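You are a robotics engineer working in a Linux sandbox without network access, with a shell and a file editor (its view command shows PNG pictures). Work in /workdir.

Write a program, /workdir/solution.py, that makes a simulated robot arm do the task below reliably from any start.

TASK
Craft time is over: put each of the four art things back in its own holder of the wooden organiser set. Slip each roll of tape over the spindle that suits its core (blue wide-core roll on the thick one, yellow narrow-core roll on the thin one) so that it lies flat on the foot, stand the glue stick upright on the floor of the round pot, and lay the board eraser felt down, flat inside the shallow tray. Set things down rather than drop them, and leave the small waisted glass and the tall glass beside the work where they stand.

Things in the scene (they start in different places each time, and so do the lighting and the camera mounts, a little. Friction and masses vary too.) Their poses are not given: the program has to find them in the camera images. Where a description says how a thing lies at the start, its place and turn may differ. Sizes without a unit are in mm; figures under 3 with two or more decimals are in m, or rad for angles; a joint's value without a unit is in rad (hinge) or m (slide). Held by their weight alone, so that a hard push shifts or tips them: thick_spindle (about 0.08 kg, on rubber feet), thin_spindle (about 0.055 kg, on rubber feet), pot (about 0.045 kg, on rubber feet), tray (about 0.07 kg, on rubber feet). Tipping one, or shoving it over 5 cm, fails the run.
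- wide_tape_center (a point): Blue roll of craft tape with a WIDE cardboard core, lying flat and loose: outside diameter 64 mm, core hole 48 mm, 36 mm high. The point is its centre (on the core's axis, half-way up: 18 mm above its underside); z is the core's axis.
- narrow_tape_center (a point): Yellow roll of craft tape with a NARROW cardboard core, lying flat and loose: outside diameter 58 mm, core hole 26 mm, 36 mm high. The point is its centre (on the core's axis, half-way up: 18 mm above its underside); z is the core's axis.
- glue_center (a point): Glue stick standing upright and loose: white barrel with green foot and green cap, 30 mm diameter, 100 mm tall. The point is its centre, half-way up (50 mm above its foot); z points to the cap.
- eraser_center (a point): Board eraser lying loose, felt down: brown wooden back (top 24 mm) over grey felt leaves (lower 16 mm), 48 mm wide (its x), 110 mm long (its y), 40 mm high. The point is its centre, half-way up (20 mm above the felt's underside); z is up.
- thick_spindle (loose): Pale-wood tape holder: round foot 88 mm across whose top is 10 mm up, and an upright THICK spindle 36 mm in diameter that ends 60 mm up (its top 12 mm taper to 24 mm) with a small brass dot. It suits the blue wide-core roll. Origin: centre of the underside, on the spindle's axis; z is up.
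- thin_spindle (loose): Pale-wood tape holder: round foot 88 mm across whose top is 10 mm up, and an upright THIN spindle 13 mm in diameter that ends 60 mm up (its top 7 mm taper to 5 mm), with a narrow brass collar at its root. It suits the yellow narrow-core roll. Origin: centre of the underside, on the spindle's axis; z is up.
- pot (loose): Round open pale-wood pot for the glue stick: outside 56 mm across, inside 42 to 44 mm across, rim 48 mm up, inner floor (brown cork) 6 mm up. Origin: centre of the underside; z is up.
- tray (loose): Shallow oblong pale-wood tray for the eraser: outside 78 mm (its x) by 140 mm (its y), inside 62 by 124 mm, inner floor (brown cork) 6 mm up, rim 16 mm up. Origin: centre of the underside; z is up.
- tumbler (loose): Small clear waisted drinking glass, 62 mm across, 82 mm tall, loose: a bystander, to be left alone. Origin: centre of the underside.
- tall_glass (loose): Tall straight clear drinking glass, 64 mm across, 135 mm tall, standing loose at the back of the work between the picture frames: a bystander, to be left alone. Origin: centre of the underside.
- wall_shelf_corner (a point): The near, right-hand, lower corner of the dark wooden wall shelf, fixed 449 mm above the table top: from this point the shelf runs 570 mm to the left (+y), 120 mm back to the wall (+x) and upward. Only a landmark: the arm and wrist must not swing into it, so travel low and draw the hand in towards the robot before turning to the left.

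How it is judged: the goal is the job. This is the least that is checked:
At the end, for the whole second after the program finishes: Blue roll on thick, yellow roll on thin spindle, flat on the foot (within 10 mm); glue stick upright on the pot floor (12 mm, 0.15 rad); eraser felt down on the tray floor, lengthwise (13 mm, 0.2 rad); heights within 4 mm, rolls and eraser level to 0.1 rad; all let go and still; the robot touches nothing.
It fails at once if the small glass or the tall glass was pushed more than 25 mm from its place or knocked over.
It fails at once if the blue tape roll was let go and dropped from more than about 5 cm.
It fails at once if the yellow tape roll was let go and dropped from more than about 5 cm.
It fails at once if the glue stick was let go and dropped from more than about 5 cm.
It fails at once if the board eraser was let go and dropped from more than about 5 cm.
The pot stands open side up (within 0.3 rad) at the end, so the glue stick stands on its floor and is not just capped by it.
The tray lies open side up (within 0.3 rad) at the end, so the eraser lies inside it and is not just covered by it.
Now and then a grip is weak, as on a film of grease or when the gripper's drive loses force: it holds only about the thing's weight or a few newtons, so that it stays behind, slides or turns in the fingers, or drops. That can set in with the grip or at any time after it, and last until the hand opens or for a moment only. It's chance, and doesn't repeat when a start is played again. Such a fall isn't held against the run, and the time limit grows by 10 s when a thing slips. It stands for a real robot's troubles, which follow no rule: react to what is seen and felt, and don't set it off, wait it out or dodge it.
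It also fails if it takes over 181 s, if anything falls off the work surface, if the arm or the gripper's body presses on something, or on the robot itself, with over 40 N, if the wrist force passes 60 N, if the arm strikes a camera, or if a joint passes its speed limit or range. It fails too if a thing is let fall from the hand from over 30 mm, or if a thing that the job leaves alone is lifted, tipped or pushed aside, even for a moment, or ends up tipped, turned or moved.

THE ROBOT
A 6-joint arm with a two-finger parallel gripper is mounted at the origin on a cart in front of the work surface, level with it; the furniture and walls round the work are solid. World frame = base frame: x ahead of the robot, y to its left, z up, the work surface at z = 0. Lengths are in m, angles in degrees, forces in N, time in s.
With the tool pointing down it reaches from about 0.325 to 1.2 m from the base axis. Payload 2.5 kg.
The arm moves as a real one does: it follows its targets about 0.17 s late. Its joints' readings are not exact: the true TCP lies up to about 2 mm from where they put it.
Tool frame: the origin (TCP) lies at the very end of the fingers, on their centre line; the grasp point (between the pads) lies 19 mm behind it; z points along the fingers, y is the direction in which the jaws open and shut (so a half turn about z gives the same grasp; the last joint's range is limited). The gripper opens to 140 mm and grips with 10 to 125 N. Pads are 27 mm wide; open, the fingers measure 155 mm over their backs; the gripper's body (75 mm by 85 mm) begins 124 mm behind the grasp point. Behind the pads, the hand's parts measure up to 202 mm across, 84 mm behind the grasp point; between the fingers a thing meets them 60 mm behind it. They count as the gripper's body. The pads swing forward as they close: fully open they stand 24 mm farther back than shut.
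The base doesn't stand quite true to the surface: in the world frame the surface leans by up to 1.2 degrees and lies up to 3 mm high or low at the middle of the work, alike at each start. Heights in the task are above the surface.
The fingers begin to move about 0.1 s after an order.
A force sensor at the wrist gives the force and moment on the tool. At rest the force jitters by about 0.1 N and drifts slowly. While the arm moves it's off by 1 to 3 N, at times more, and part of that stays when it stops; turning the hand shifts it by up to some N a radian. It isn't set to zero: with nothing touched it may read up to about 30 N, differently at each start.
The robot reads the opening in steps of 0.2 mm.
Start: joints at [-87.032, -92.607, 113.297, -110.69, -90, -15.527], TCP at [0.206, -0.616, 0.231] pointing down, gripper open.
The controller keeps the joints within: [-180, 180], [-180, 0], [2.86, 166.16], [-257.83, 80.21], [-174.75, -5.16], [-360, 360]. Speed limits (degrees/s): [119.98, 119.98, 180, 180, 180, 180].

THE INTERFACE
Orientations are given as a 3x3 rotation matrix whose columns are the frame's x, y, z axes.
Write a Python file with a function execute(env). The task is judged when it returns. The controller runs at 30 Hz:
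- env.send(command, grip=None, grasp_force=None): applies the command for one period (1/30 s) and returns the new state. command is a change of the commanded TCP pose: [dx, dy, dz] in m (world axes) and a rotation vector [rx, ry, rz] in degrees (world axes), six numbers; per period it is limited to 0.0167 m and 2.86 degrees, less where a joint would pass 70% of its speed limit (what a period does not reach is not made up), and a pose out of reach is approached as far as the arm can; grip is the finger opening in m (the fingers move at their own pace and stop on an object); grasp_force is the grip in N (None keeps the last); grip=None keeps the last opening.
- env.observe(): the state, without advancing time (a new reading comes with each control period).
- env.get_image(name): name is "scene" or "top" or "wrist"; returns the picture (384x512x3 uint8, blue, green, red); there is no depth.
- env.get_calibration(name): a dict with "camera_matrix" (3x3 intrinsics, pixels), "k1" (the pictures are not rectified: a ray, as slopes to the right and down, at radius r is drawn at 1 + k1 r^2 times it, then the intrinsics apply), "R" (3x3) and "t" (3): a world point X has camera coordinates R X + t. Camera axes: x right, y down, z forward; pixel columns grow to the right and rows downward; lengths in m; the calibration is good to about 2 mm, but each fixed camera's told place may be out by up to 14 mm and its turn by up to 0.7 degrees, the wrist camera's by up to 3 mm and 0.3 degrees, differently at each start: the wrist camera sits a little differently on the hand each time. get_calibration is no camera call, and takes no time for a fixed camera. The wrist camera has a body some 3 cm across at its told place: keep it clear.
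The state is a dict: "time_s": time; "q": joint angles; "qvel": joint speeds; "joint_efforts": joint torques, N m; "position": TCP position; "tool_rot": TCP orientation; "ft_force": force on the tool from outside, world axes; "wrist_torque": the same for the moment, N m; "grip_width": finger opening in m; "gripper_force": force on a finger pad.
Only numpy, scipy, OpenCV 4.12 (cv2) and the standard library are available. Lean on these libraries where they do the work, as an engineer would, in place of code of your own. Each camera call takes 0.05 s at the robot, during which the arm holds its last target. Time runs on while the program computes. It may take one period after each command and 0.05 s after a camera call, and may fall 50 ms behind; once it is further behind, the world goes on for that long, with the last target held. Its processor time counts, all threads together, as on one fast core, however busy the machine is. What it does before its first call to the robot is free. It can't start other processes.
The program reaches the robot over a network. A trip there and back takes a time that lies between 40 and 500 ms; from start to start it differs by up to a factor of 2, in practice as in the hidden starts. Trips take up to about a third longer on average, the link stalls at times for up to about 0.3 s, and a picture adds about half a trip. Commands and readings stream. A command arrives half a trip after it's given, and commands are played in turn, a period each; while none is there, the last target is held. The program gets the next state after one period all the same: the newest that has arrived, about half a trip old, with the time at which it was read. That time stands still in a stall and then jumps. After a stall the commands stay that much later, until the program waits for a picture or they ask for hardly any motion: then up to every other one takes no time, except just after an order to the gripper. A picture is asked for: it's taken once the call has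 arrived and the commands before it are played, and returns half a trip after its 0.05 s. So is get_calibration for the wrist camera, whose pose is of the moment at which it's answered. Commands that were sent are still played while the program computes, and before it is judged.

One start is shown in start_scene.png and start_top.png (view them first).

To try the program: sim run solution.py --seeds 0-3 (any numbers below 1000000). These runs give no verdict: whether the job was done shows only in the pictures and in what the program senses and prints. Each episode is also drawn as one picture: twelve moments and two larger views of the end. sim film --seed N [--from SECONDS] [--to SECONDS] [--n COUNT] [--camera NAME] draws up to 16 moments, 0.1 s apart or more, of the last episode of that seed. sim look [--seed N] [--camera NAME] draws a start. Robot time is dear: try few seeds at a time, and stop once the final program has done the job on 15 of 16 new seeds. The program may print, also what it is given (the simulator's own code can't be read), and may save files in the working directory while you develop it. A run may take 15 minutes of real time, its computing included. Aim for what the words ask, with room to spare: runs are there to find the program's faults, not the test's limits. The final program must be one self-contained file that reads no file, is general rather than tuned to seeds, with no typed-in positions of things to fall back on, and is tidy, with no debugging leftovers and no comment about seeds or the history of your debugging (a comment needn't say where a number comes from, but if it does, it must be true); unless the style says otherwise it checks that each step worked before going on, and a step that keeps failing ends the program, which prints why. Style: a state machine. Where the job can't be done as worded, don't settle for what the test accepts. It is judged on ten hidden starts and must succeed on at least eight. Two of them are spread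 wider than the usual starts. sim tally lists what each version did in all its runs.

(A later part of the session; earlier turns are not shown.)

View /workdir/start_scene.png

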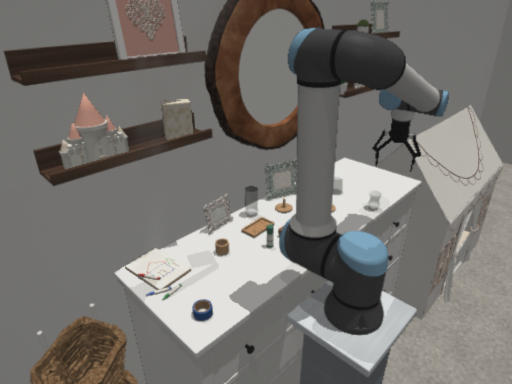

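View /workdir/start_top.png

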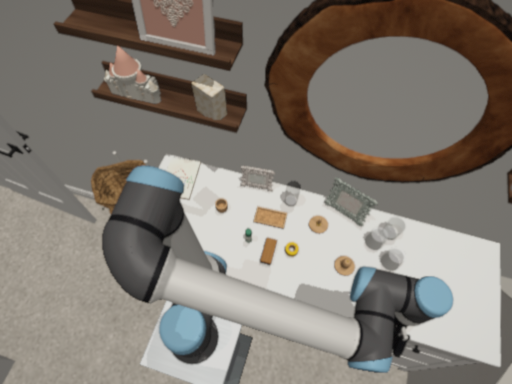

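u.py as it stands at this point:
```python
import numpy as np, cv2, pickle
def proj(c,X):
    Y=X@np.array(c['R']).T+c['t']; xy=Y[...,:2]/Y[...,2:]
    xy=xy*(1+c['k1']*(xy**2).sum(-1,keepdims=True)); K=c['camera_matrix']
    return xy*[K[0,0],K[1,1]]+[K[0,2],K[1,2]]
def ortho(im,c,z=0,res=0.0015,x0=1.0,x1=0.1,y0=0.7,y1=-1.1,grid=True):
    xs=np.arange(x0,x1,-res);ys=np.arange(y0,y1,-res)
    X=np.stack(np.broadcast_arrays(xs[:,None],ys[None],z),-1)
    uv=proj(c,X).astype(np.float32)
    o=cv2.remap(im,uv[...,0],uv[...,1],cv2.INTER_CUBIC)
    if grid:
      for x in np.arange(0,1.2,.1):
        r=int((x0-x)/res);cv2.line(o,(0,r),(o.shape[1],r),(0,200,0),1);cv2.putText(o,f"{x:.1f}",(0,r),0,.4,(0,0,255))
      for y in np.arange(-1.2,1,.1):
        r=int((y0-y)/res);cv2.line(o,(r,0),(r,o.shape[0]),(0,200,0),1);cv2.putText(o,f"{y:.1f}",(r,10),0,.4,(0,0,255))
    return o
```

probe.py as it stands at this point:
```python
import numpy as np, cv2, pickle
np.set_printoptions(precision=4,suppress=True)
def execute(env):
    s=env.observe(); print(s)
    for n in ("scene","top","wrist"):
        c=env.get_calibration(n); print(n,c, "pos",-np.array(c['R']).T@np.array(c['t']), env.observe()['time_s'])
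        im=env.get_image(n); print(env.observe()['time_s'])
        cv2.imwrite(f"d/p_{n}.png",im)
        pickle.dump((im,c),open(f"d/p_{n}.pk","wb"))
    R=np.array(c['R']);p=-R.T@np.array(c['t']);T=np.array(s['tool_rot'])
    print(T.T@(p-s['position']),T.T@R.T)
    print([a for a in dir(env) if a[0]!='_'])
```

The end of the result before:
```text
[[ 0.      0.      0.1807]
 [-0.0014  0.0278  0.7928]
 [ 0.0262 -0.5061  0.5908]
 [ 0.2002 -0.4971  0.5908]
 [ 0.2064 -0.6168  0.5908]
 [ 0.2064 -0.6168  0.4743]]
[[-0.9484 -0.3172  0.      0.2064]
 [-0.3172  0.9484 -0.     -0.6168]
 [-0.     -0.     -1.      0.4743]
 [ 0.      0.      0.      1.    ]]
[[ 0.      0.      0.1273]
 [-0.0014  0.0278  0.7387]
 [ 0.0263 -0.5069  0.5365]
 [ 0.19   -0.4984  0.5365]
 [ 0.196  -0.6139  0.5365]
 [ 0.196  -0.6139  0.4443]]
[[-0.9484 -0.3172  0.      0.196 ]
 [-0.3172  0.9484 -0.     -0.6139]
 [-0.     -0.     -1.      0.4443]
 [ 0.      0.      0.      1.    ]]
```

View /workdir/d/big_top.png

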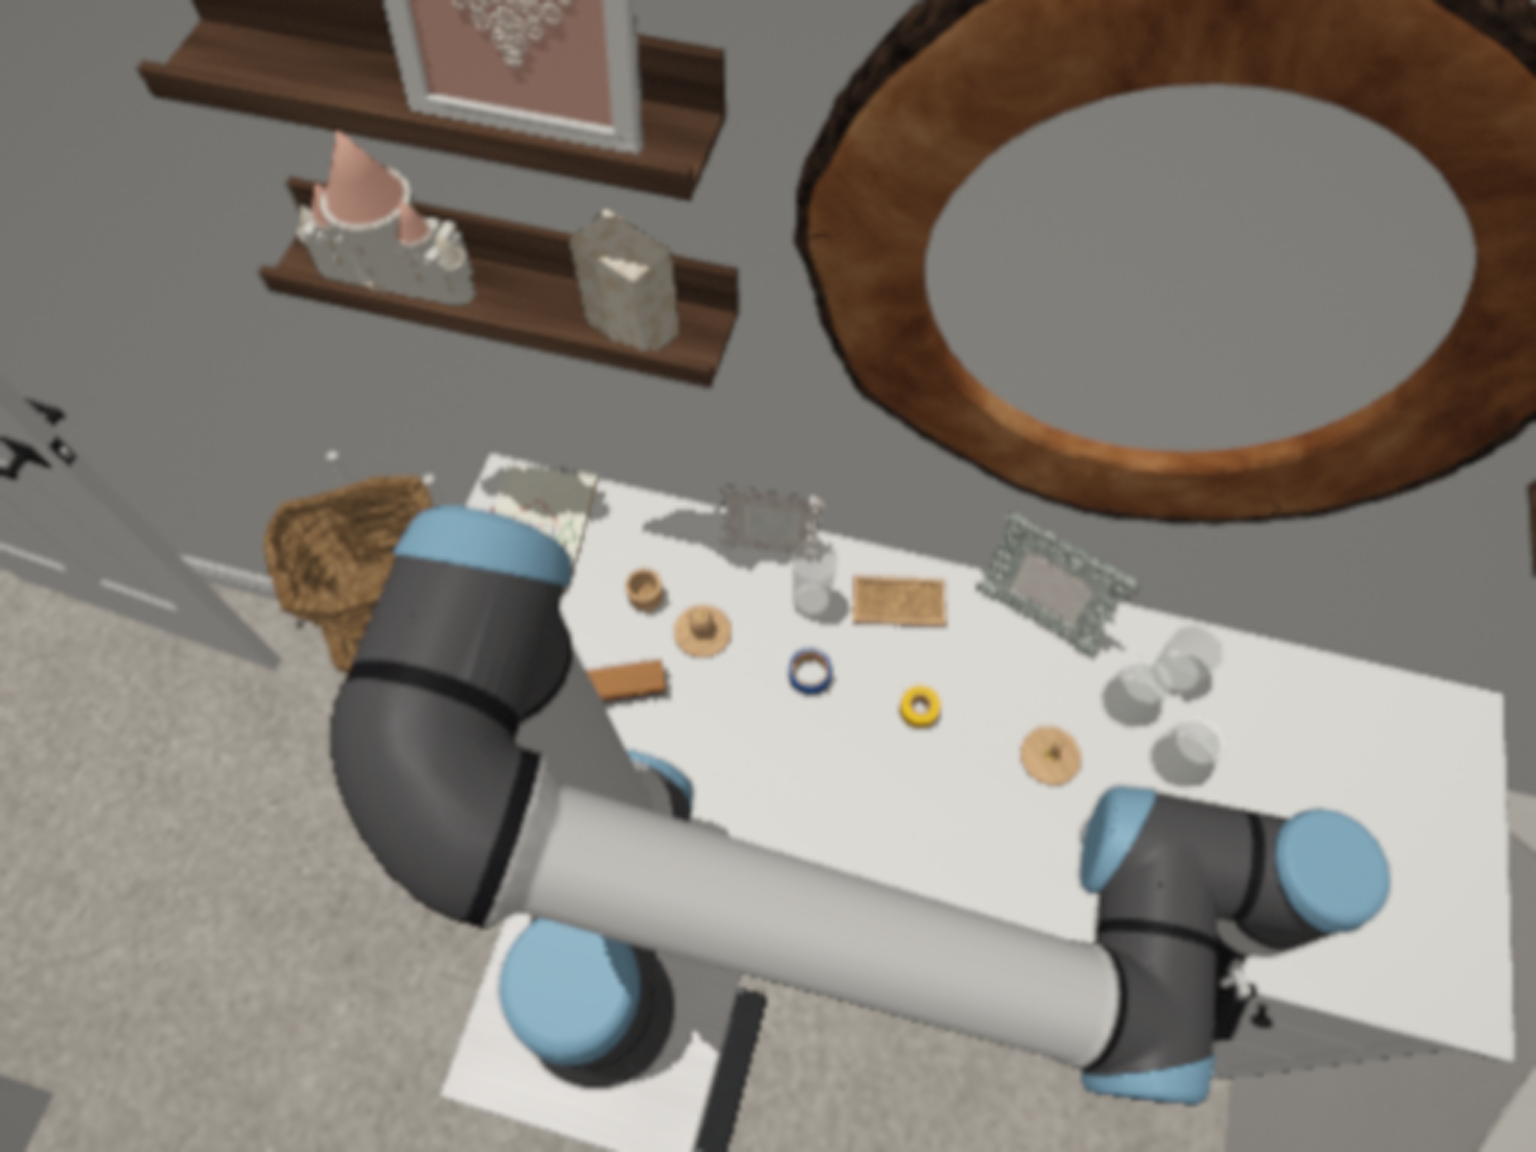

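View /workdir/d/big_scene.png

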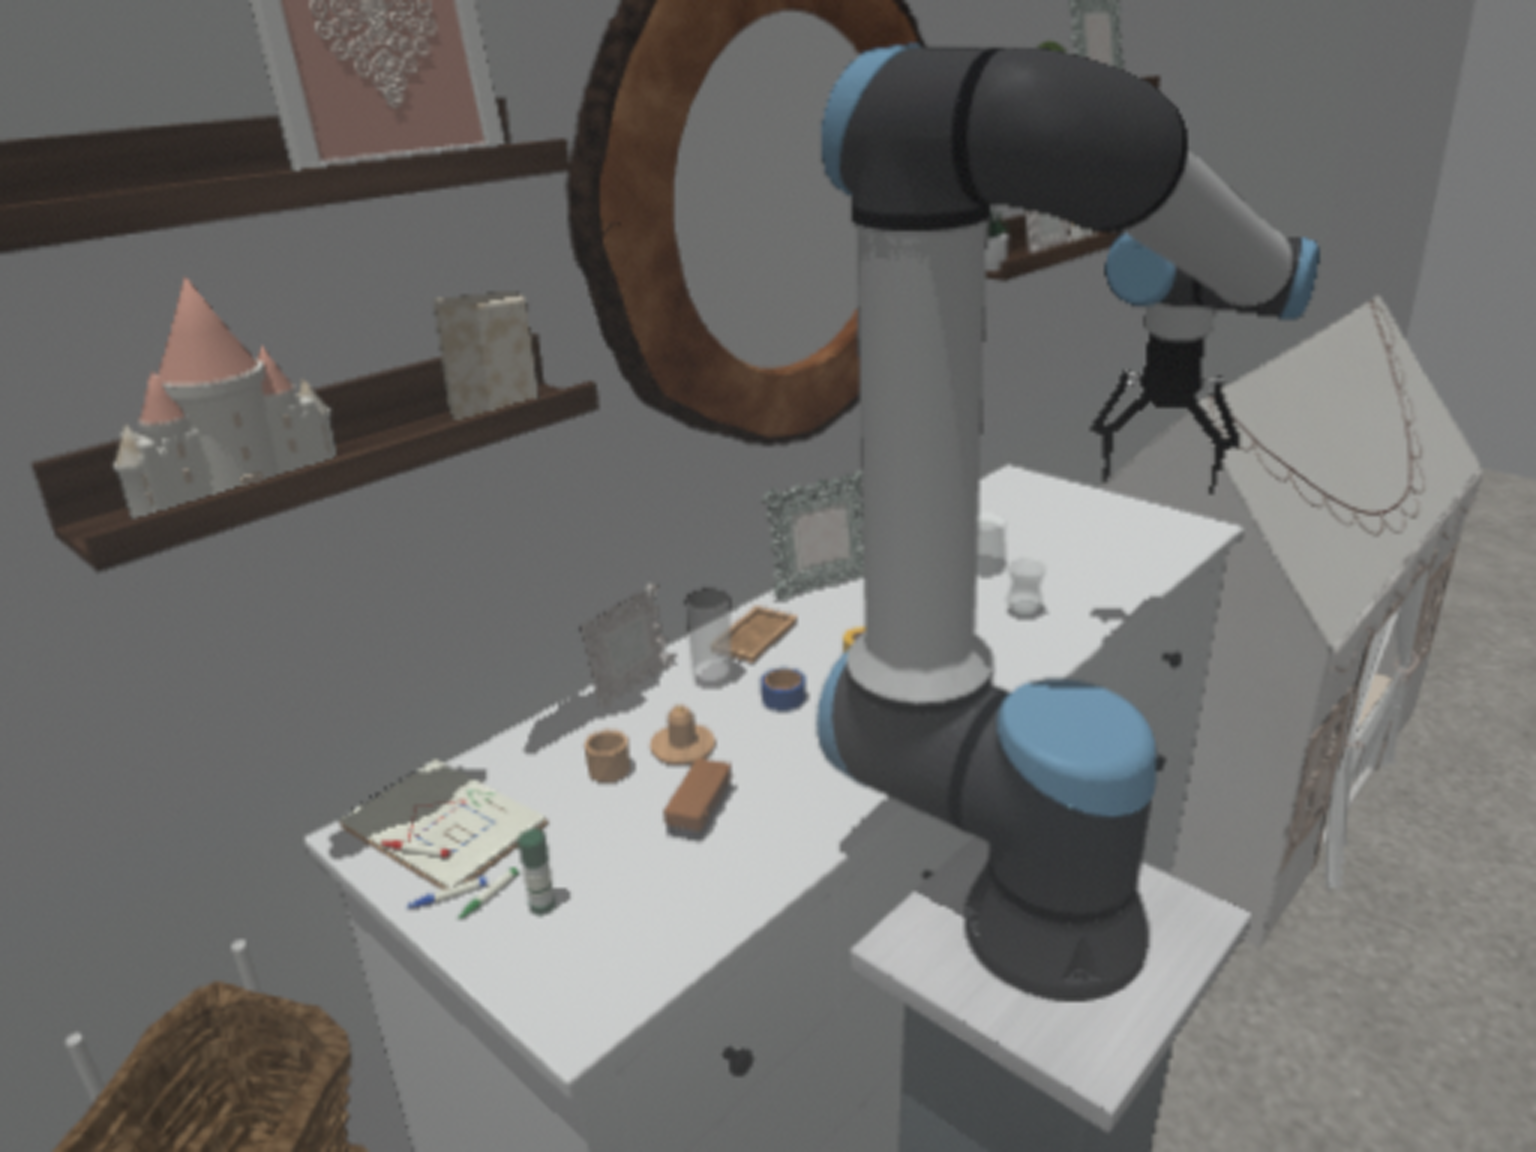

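```bash
cd /workdir; cat >> u.py <<'E'
def ray(c,uv):
    xy=cv2.undistortPoints(np.array(uv,float).reshape(-1,1,2),np.array(c['camera_matrix']),np.array([c['k1'],0,0,0.])).reshape(-1,2)
    R=np.array(c['R']);d=np.c_[xy,np.ones(len(xy))]@R
    return -R.T@c['t'],d/np.linalg.norm(d,axis=1,keepdims=True)
def tri(obs):
    A=0;b=0
    for c,uv in obs:
        o,d=ray(c,uv);P=np.eye(3)-np.outer(d[0],d[0]);A=A+P;b=b+P@o
    return np.linalg.solve(A,b)
E
python3 -c "
from u import *
np.set_printoptions(precision=3,suppress=True)
t=pickle.load(open('d/p_top.pk','rb'))[1];s=pickle.load(open('d/p_scene.pk','rb'))[1]
for n,a,b in (('shelf',(711,385),(598,408)),('shelfL',(268,290),(100,570)),('upper',(690,197),(567,168)),('fr1 TR',(818,500),(652,587)),('fr2 TL',(1015,517),(765,492)),('tablecorner',(492,455),(440,762))):
  print(n,tri([(t,np.array(a)/3-1/3),(s,np.array(b)/3-1/3)]))
o,d=ray(t,np.array([711,385])/3);print(o+d*(0.449-o[2])/d[0,2])
"
cat > probe.py <<'E'
import numpy as np, cv2, pickle, os
from scipy.spatial.transform import Rotation as Ro
def down(yaw):
    c,s=np.cos(np.radians(yaw)),np.sin(np.radians(yaw))
    return np.array([[c,s,0],[s,-c,0],[0,0,-1.]])
def execute(env):
    s=env.observe();P=[np.array(s['position']),np.array(s['tool_rot'])];out=[]
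    def move(p,R,grip=None):
        d=np.array(p)-P[0];r=Ro.from_matrix(R@P[1].T).as_rotvec(degrees=True)
        n=int(max(np.linalg.norm(d)/.009,np.linalg.norm(r)/1.6)*1.1)+6
        u=np.linspace(0,1,n+1);u=(1-np.cos(np.pi*u))/2
        for k in np.diff(u): env.send(np.r_[d*k,r*k],grip=grip)
        P[:]=np.array(p),R
    def shot():
        for i in range(10): env.send(np.zeros(6))
        im=env.get_image('wrist');c=env.get_calibration('wrist');s=env.send(np.zeros(6))
        print(s['time_s'],s['position']-P[0],s['q'],s['grip_width'],s['ft_force'])
        out.append((im,c,s))
    move((.33,-.5,.26),down(-30),0.0)
    move((.42,-.45,.26),down(0));shot()
    move((.42,-.2,.26),down(0));shot()
    move((.42,.03,.26),down(0),.09);shot()
    move((.40,.25,.26),down(0),0);shot()
    move((.5,.0,.18),down(-90),.09);shot()
    move((.5,-.2,.18),down(-90),.06);shot()
    move((.55,-.2,.18),down(-180),.03);shot()
    k=len([f for f in os.listdir('d') if f.startswith('sv')])
    pickle.dump(out,open(f'd/sv{k}_{int(abs(s["ft_force"][0])*1000)}.pk','wb'))
E
sim run probe.py --seeds 0,9,11; ls d
```

```text
shelf [0.659 0.014 0.445]
shelfL [0.664 0.585 0.451]
upper [0.659 0.019 0.729]
fr1 TR [ 0.736 -0.108  0.117]
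fr2 TL [ 0.753 -0.383  0.167]
tablecorner [0.641 0.346 0.137]
[[0.668 0.019 0.449]]
seed 0: ran (19.08 s)
  peaks (forces smoothed over 0.04 s; joint_speed as a share of its limit): {'wrist_N': 1.37, 'joint_speed': 0.37}
  printed:
    2.8917 [ 3.01826278e-05 -4.19949750e-06  3.97922076e-05] [ -63.39448989  -97.02637422  114.23644737 -107.21229096  -89.99657993
      -63.39291149] 0.0 [  1.64692784   6.39846881 -12.84519052]
    5.075 [ 2.50948844e-05 -3.83530139e-05  2.87519747e-05] [ -47.42995803 -113.70179917  126.02414254 -102.32674506  -89.99940939
      -47.42900092] 0.0 [  1.63904584   6.49259431 -12.79161592]
    7.2 [ 2.03899480e-05 -5.13537967e-05  5.80833332e-06] [ -20.32743109 -119.24958239  128.869808    -99.62178374  -90.00124675
      -20.32419974] 0.08999700000000001 [  1.57349384   6.68739358 -12.81940054]
    9.2417 [ 6.79936704e-06 -2.24135263e-05  2.21740127e-05] [  10.35758636 -112.91502611  125.5796052  -102.66548254  -90.00214017
       10.35857898] 0.0 [  1.60525621   6.50294047 -12.74006605]
    12.425 [ 1.42649618e-05 -1.57646661e-05  1.32565976e-05] [ -20.36621995 -106.55507095  130.1066712  -113.55044754  -90.00001898
       69.63715682] 0.08999700000000001 [  4.59562034   7.52729787 -12.88657776]
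    14.4 [ 1.33488305e-05 -2.74535614e-06  2.49111478e-05] [ -40.65132177 -102.10052403  126.94859059 -114.84943369  -90.00063153
       49.35038329] 0.059998 [  4.48250112   7.49957849 -12.74802368]
    17.5833 [ 3.39720101e-06 -5.80785629e-06  4.41718043e-05] [ -37.27953182  -97.03728384  122.88207866 -115.84332543  -90.00051537
      142.72009072] 0.029999 [  5.2161016    4.52954016 -12.63517229]
seed 9: ran (19.37 s)
  peaks (forces smoothed over 0.04 s; joint_speed as a share of its limit): {'wrist_N': 1.34, 'joint_speed': 0.37}
  printed:
    2.8833 [-5.51701725e-06 -5.46778621e-05  1.40425753e-05] [ -63.40093121  -97.02422282  114.23712463 -107.21433756  -89.99469494
      -63.39699573] 0.0 [-4.46409632 -1.68866885 -5.81574641]
    5.0917 [-1.21276206e-05 -5.39335010e-05  1.57305799e-05] [ -47.43805921 -113.7040302   126.02614631 -102.32382548  -89.99574525
      -47.43539149] 0.0 [-4.15306003 -1.93653943 -5.69359161]
    7.25 [-2.73513584e-05 -1.68684605e-05  3.58164455e-06] [ -20.32855496 -119.25787636  128.87428483  -99.61969973  -89.99754692
      -20.33338643] 0.08999700000000001 [-4.4003254  -2.02583594 -5.90333837]
    9.3083 [-1.49846676e-06 -4.60476577e-05  4.21612339e-05] [  10.35226668 -112.92229239  125.58287755 -102.66694354  -89.99912803
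       10.35296822] 0.0 [-4.23265697 -1.91718507 -5.76593972]
    12.5917 [-1.07834160e-05 -5.41528754e-05 -8.92932498e-06] [ -20.36937714 -106.55512895  130.1087326  -113.55068066  -90.00301977
       69.63435848] 0.08999700000000001 [-4.13139664 -2.96054021 -5.69700898]
    14.6417 [-5.44982913e-05 -4.69962117e-05 -9.94275671e-06] [ -40.65789541 -102.10179038  126.9527646  -114.84961023  -90.00370015
       49.34594501] 0.059998 [-4.02986618 -2.92595877 -5.73003048]
    17.8333 [-7.97530433e-06 -5.17243201e-05  3.49405242e-05] [ -37.28349483  -97.03525724  122.88097779 -115.84253944  -90.00127424
      142.71589413] 0.029999 [-5.28803388 -3.28177471 -5.53950848]
seed 11: ran (17.72 s)
  peaks (forces smoothed over 0.04 s; joint_speed as a share of its limit): {'wrist_N': 2.16, 'joint_speed': 0.37}
  printed:
    2.7083 [-5.05164687e-05  1.15914704e-05 -1.38850829e-05] [ -63.39527243  -97.02777009  114.24244185 -107.2130342   -90.00564419
      -63.39135325] 0.0 [-5.30589641  3.84038807 -4.44076079]
    4.675 [-2.81321762e-05 -4.25215324e-05 -3.17787072e-05] [ -47.43397064 -113.6996402   126.02727277 -102.32328755  -90.00128608
      -47.43282728] 0.0 [-5.22160358  3.90117425 -4.44013958]
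    6.5667 [-3.85262738e-05  3.71617945e-05 -4.45154360e-05] [ -20.31817566 -119.24947924  128.87307799  -99.61669519  -90.00115057
      -20.32073541] 0.08999700000000001 [-5.39447075  3.92605944 -4.30907464]
    8.3917 [-3.11840138e-05  1.51465819e-05 -3.85208102e-05] [  10.36002728 -112.91057297  125.58147874 -102.66334331  -89.99814996
       10.36170574] 0.0 [-5.22419532  3.75196624 -4.33679516]
    11.3917 [-3.42354315e-05  3.67155945e-05 -1.71016070e-05] [ -20.36563781 -106.56035973  130.11345315 -113.55165762  -89.995638
       69.63332961] 0.08999700000000001 [-6.11635336  3.68523308 -4.42282228]
    13.225 [-2.64814840e-05  5.96506369e-05 -3.44472933e-05] [ -40.65201518 -102.1025339   126.95551063 -114.84935492  -89.99625052
       49.34547008] 0.059998 [-6.10093702  3.97137591 -4.46306518]
    16.275 [-1.81941007e-05  2.66442227e-05 -1.30292575e-05] [ -37.28062777  -97.04261233  122.89480962 -115.85845052  -89.99679046
      142.71257924] 0.029999 [-6.38975773  4.547039   -4.38779557]
seed 0 drawn, picture: /workdir/pics/film_4_0.png
seed 9 drawn, picture: /workdir/pics/film_4_9.png
seed 11 drawn, picture: /workdir/pics/film_4_11.png
3 run
big_scene.png
big_top.png
o.png
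o2.png
p_scene.pk
p_scene.png
p_top.pk
p_top.png
p_wrist.pk
p_wrist.png
sv0_3898.pk
sv1_5900.pk
sv2_3947.pk
```

```bash
cd /workdir; python3 -c "
from u import *
import glob
for k,f in enumerate(sorted(glob.glob('d/sv*pk'))):
  o=[v[0] for v in pickle.load(open(f,'rb'))];o+=[o[0]*0]*2
  cv2.imwrite(f'd/m{k}.png',np.vstack([np.hstack(o[i:i+3]) for i in (0,3,6)]))
  for im,c,s in pickle.load(open(f,'rb'))[:3]:
    R=np.array(c['R']);p=-R.T@np.array(c['t']);T=np.array(s['tool_rot']);print(T.T@(p-s['position']),(T.T@R.T)[:,2],c['camera_matrix'][0],c['k1'])
"
```

View /workdir/d/m0.png

View /workdir/d/m1.png

View /workdir/d/m2.png

```text
[ 0.07841221  0.00540484 -0.22419424] [-0.23317854 -0.0020844   0.97243171] [286.10967626   0.         258.98016756] -0.04832639154307737
[ 0.0784174   0.00538158 -0.22420671] [-0.23316657 -0.0021216   0.9724345 ] [286.10967626   0.         258.98016756] -0.04832639154307737
[ 0.07841288  0.00536152 -0.22423221] [-0.23312703 -0.00209376  0.97244404] [286.10967626   0.         258.98016756] -0.04832639154307737
[ 0.07842949  0.00537991 -0.22420215] [-0.23313187 -0.0021068   0.97244285] [286.10967626   0.         258.98016756] -0.04832639154307737
[ 0.0784276   0.00540282 -0.22422877] [-0.23314686 -0.00201346  0.97243945] [286.10967626   0.         258.98016756] -0.04832639154307737
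[ 0.0784247   0.00541004 -0.22423501] [-0.23311233 -0.00206864  0.97244761] [286.10967626   0.         258.98016756] -0.04832639154307737
[ 0.07842063  0.00538083 -0.22421765] [-0.23316031 -0.00206342  0.97243612] [286.10967626   0.         258.98016756] -0.04832639154307737
[ 0.07842665  0.00537949 -0.22421828] [-0.23314029 -0.00205249  0.97244094] [286.10967626   0.         258.98016756] -0.04832639154307737
[ 0.07843977  0.00542842 -0.22423013] [-0.23313464 -0.00209143  0.97244222] [286.10967626   0.         258.98016756] -0.04832639154307737
```

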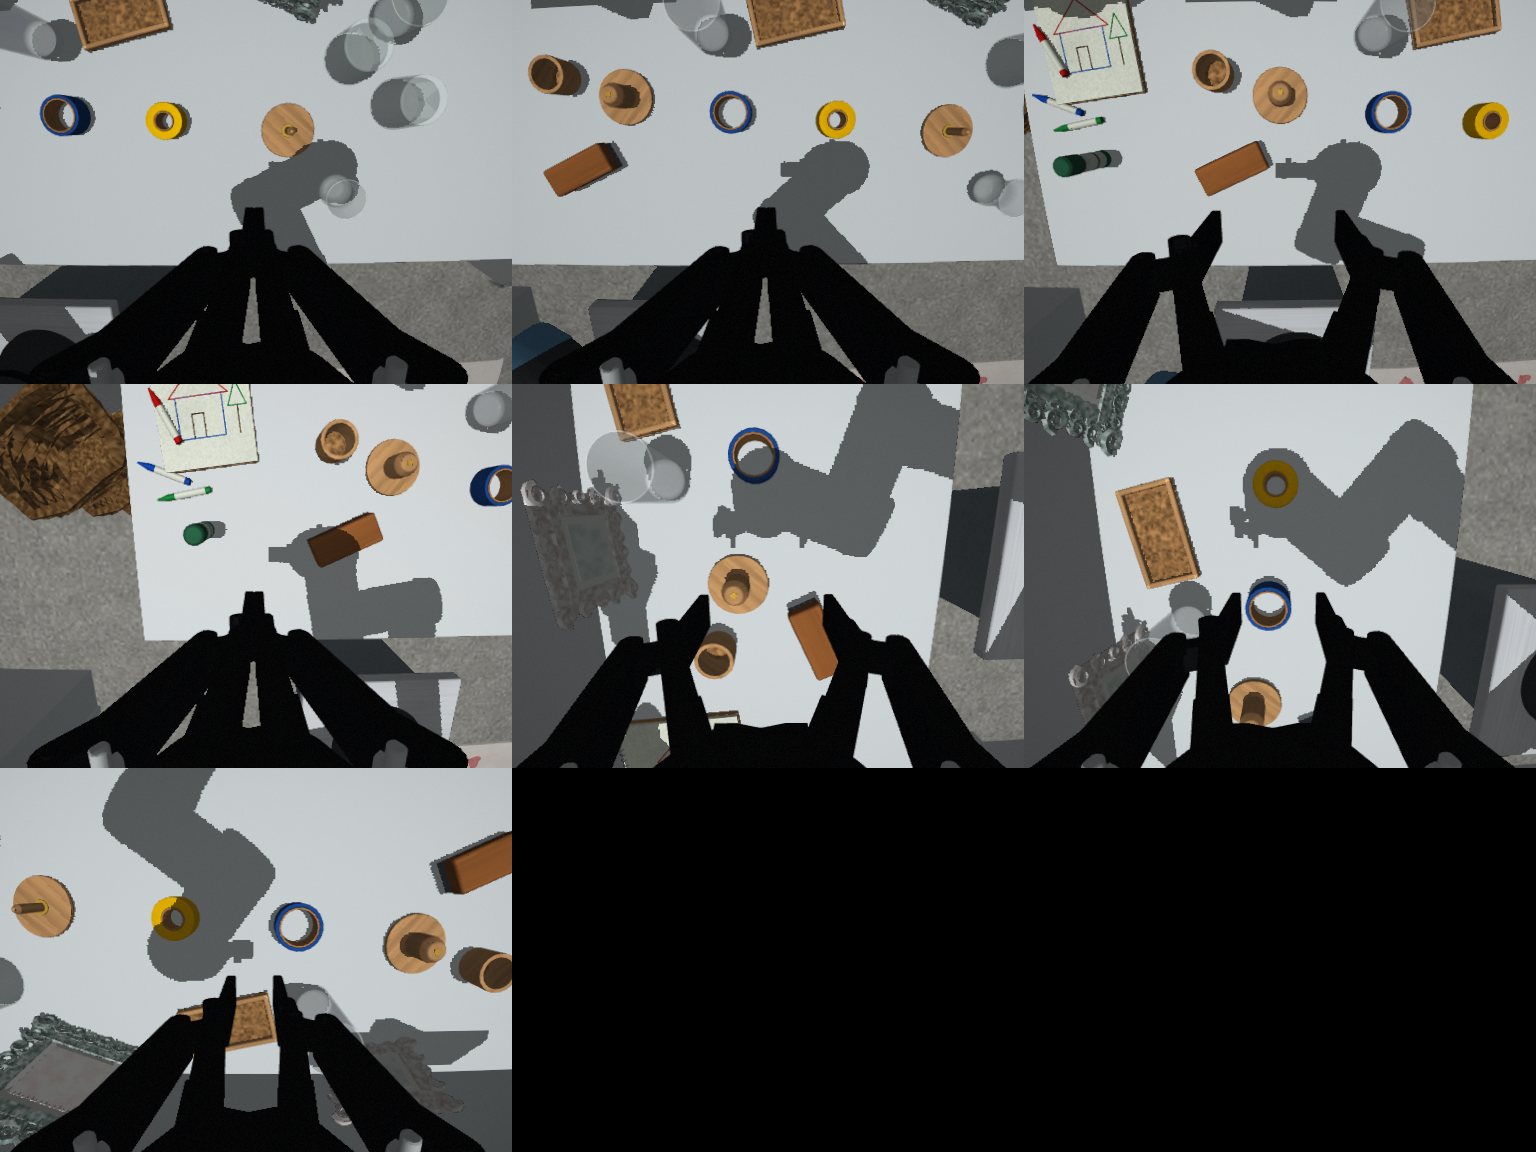

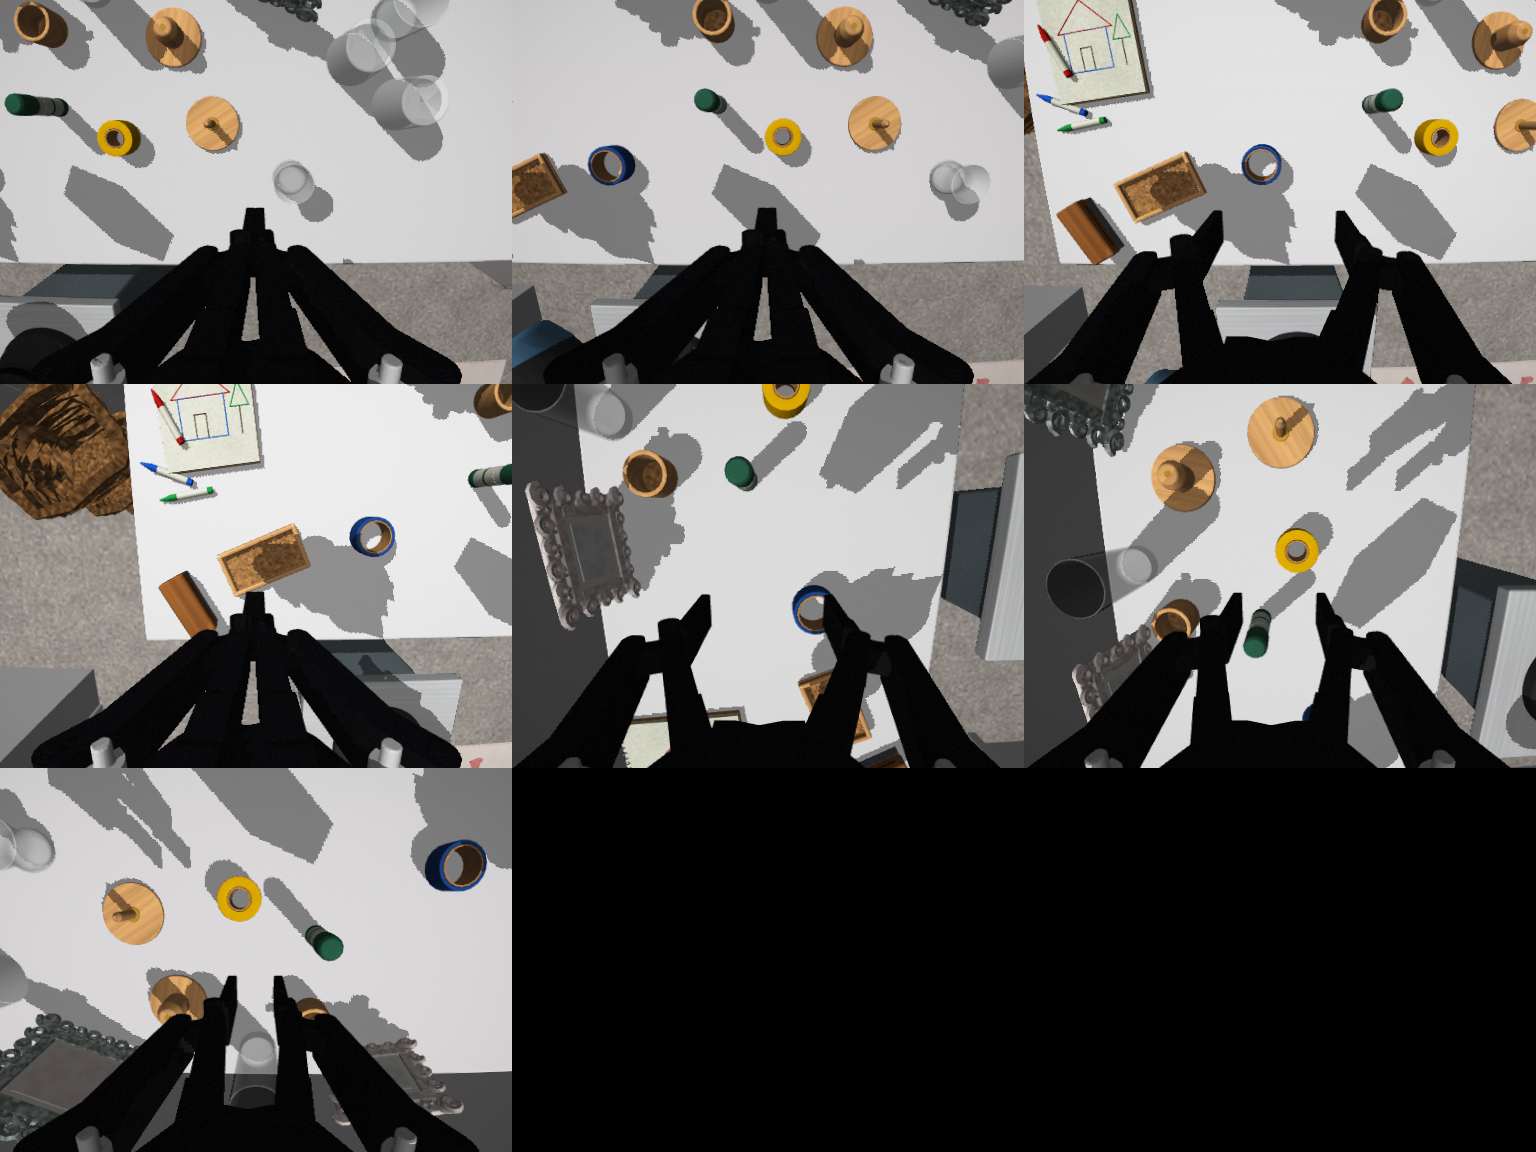

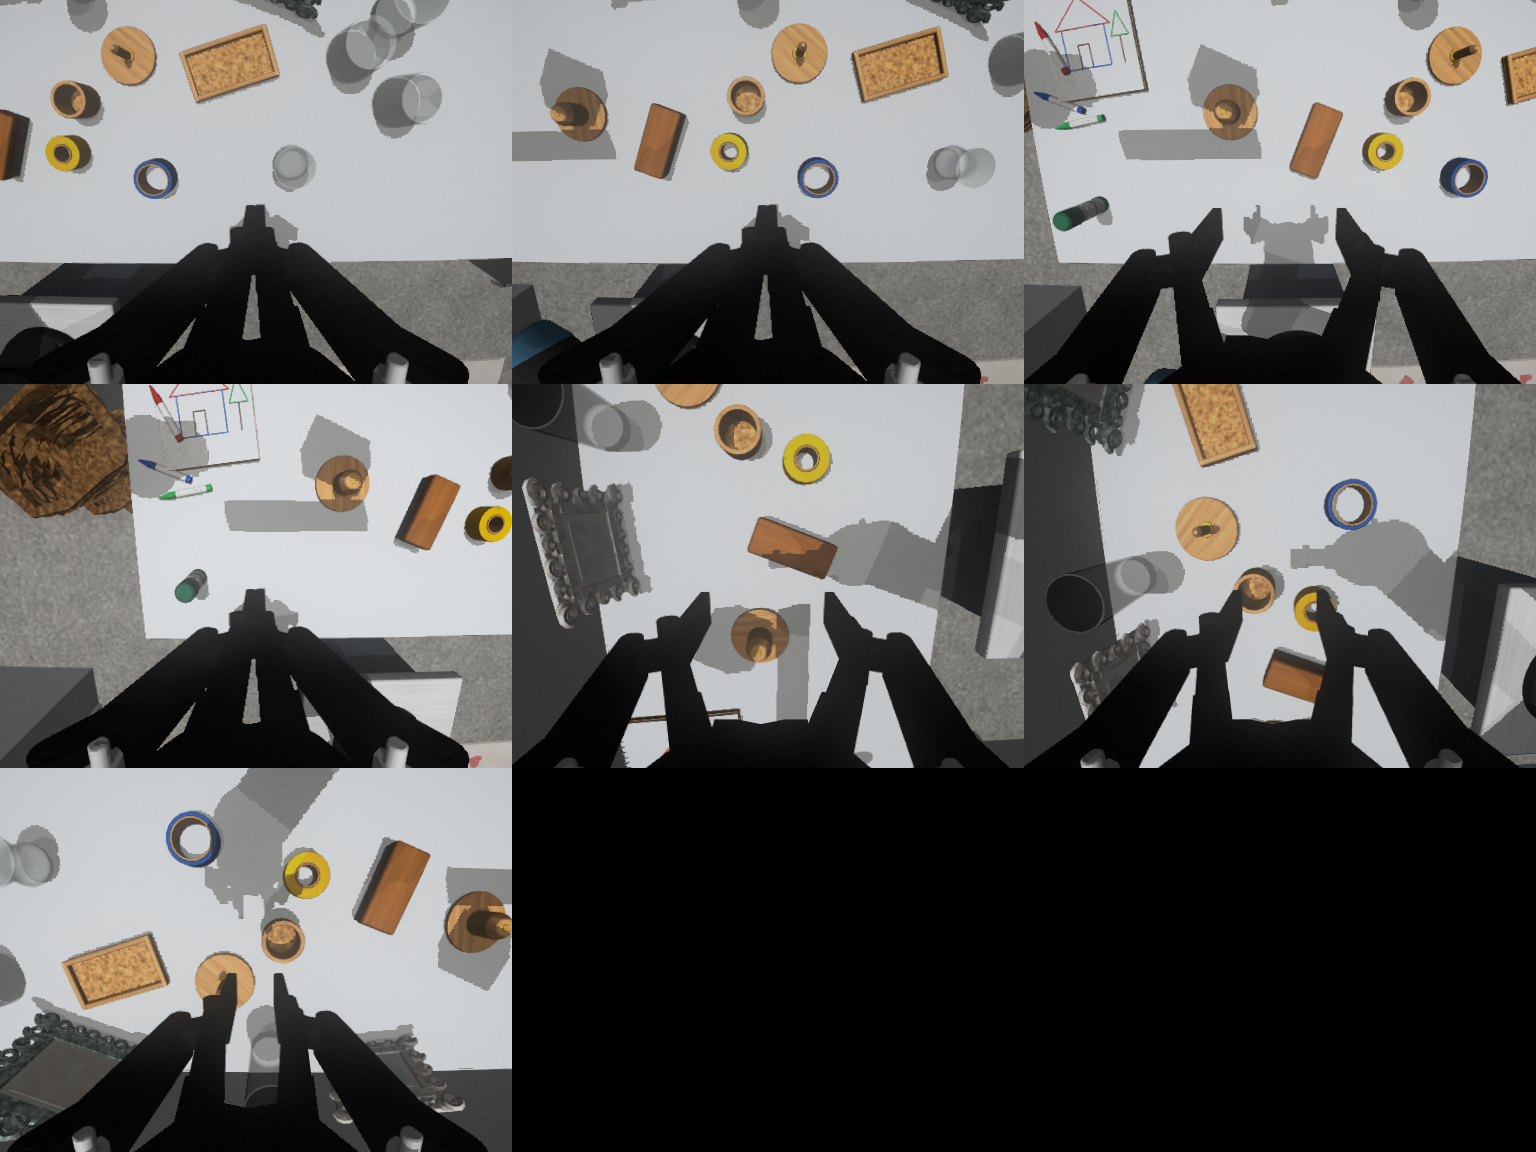

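```bash
cd /workdir; python3 -c "
from u import *
import glob
D=[pickle.load(open(f,'rb')) for f in sorted(glob.glob('d/sv*pk'))]
L=[(0,2,1085-1024,163),(0,1,75,168),(0,1,110,95),(0,6,45,140),(0,6,297,160),(0,5,135,150),(1,0,40,105),(1,2,65,230),(1,5,60,200),(1,1,445,180),(2,6,395,120),(2,5,70,205),(0,4,125,85),(2,0,293,165),(0,0,343,195)]
o=[cv2.resize(cv2.getRectSubPix(D[a][b][0],(120,120),(x,y)),None,fx=3,fy=3,interpolation=cv2.INTER_NEAREST) for a,b,x,y in L]
m=np.vstack([np.hstack(o[i:i+5]) for i in (0,5,10)])
cv2.imwrite('d/z.png',m)
h=cv2.cvtColor(m,cv2.COLOR_BGR2HSV);cv2.imwrite('d/z2.png',h[...,1])
"
```

View /workdir/d/z.png

View /workdir/d/z2.png

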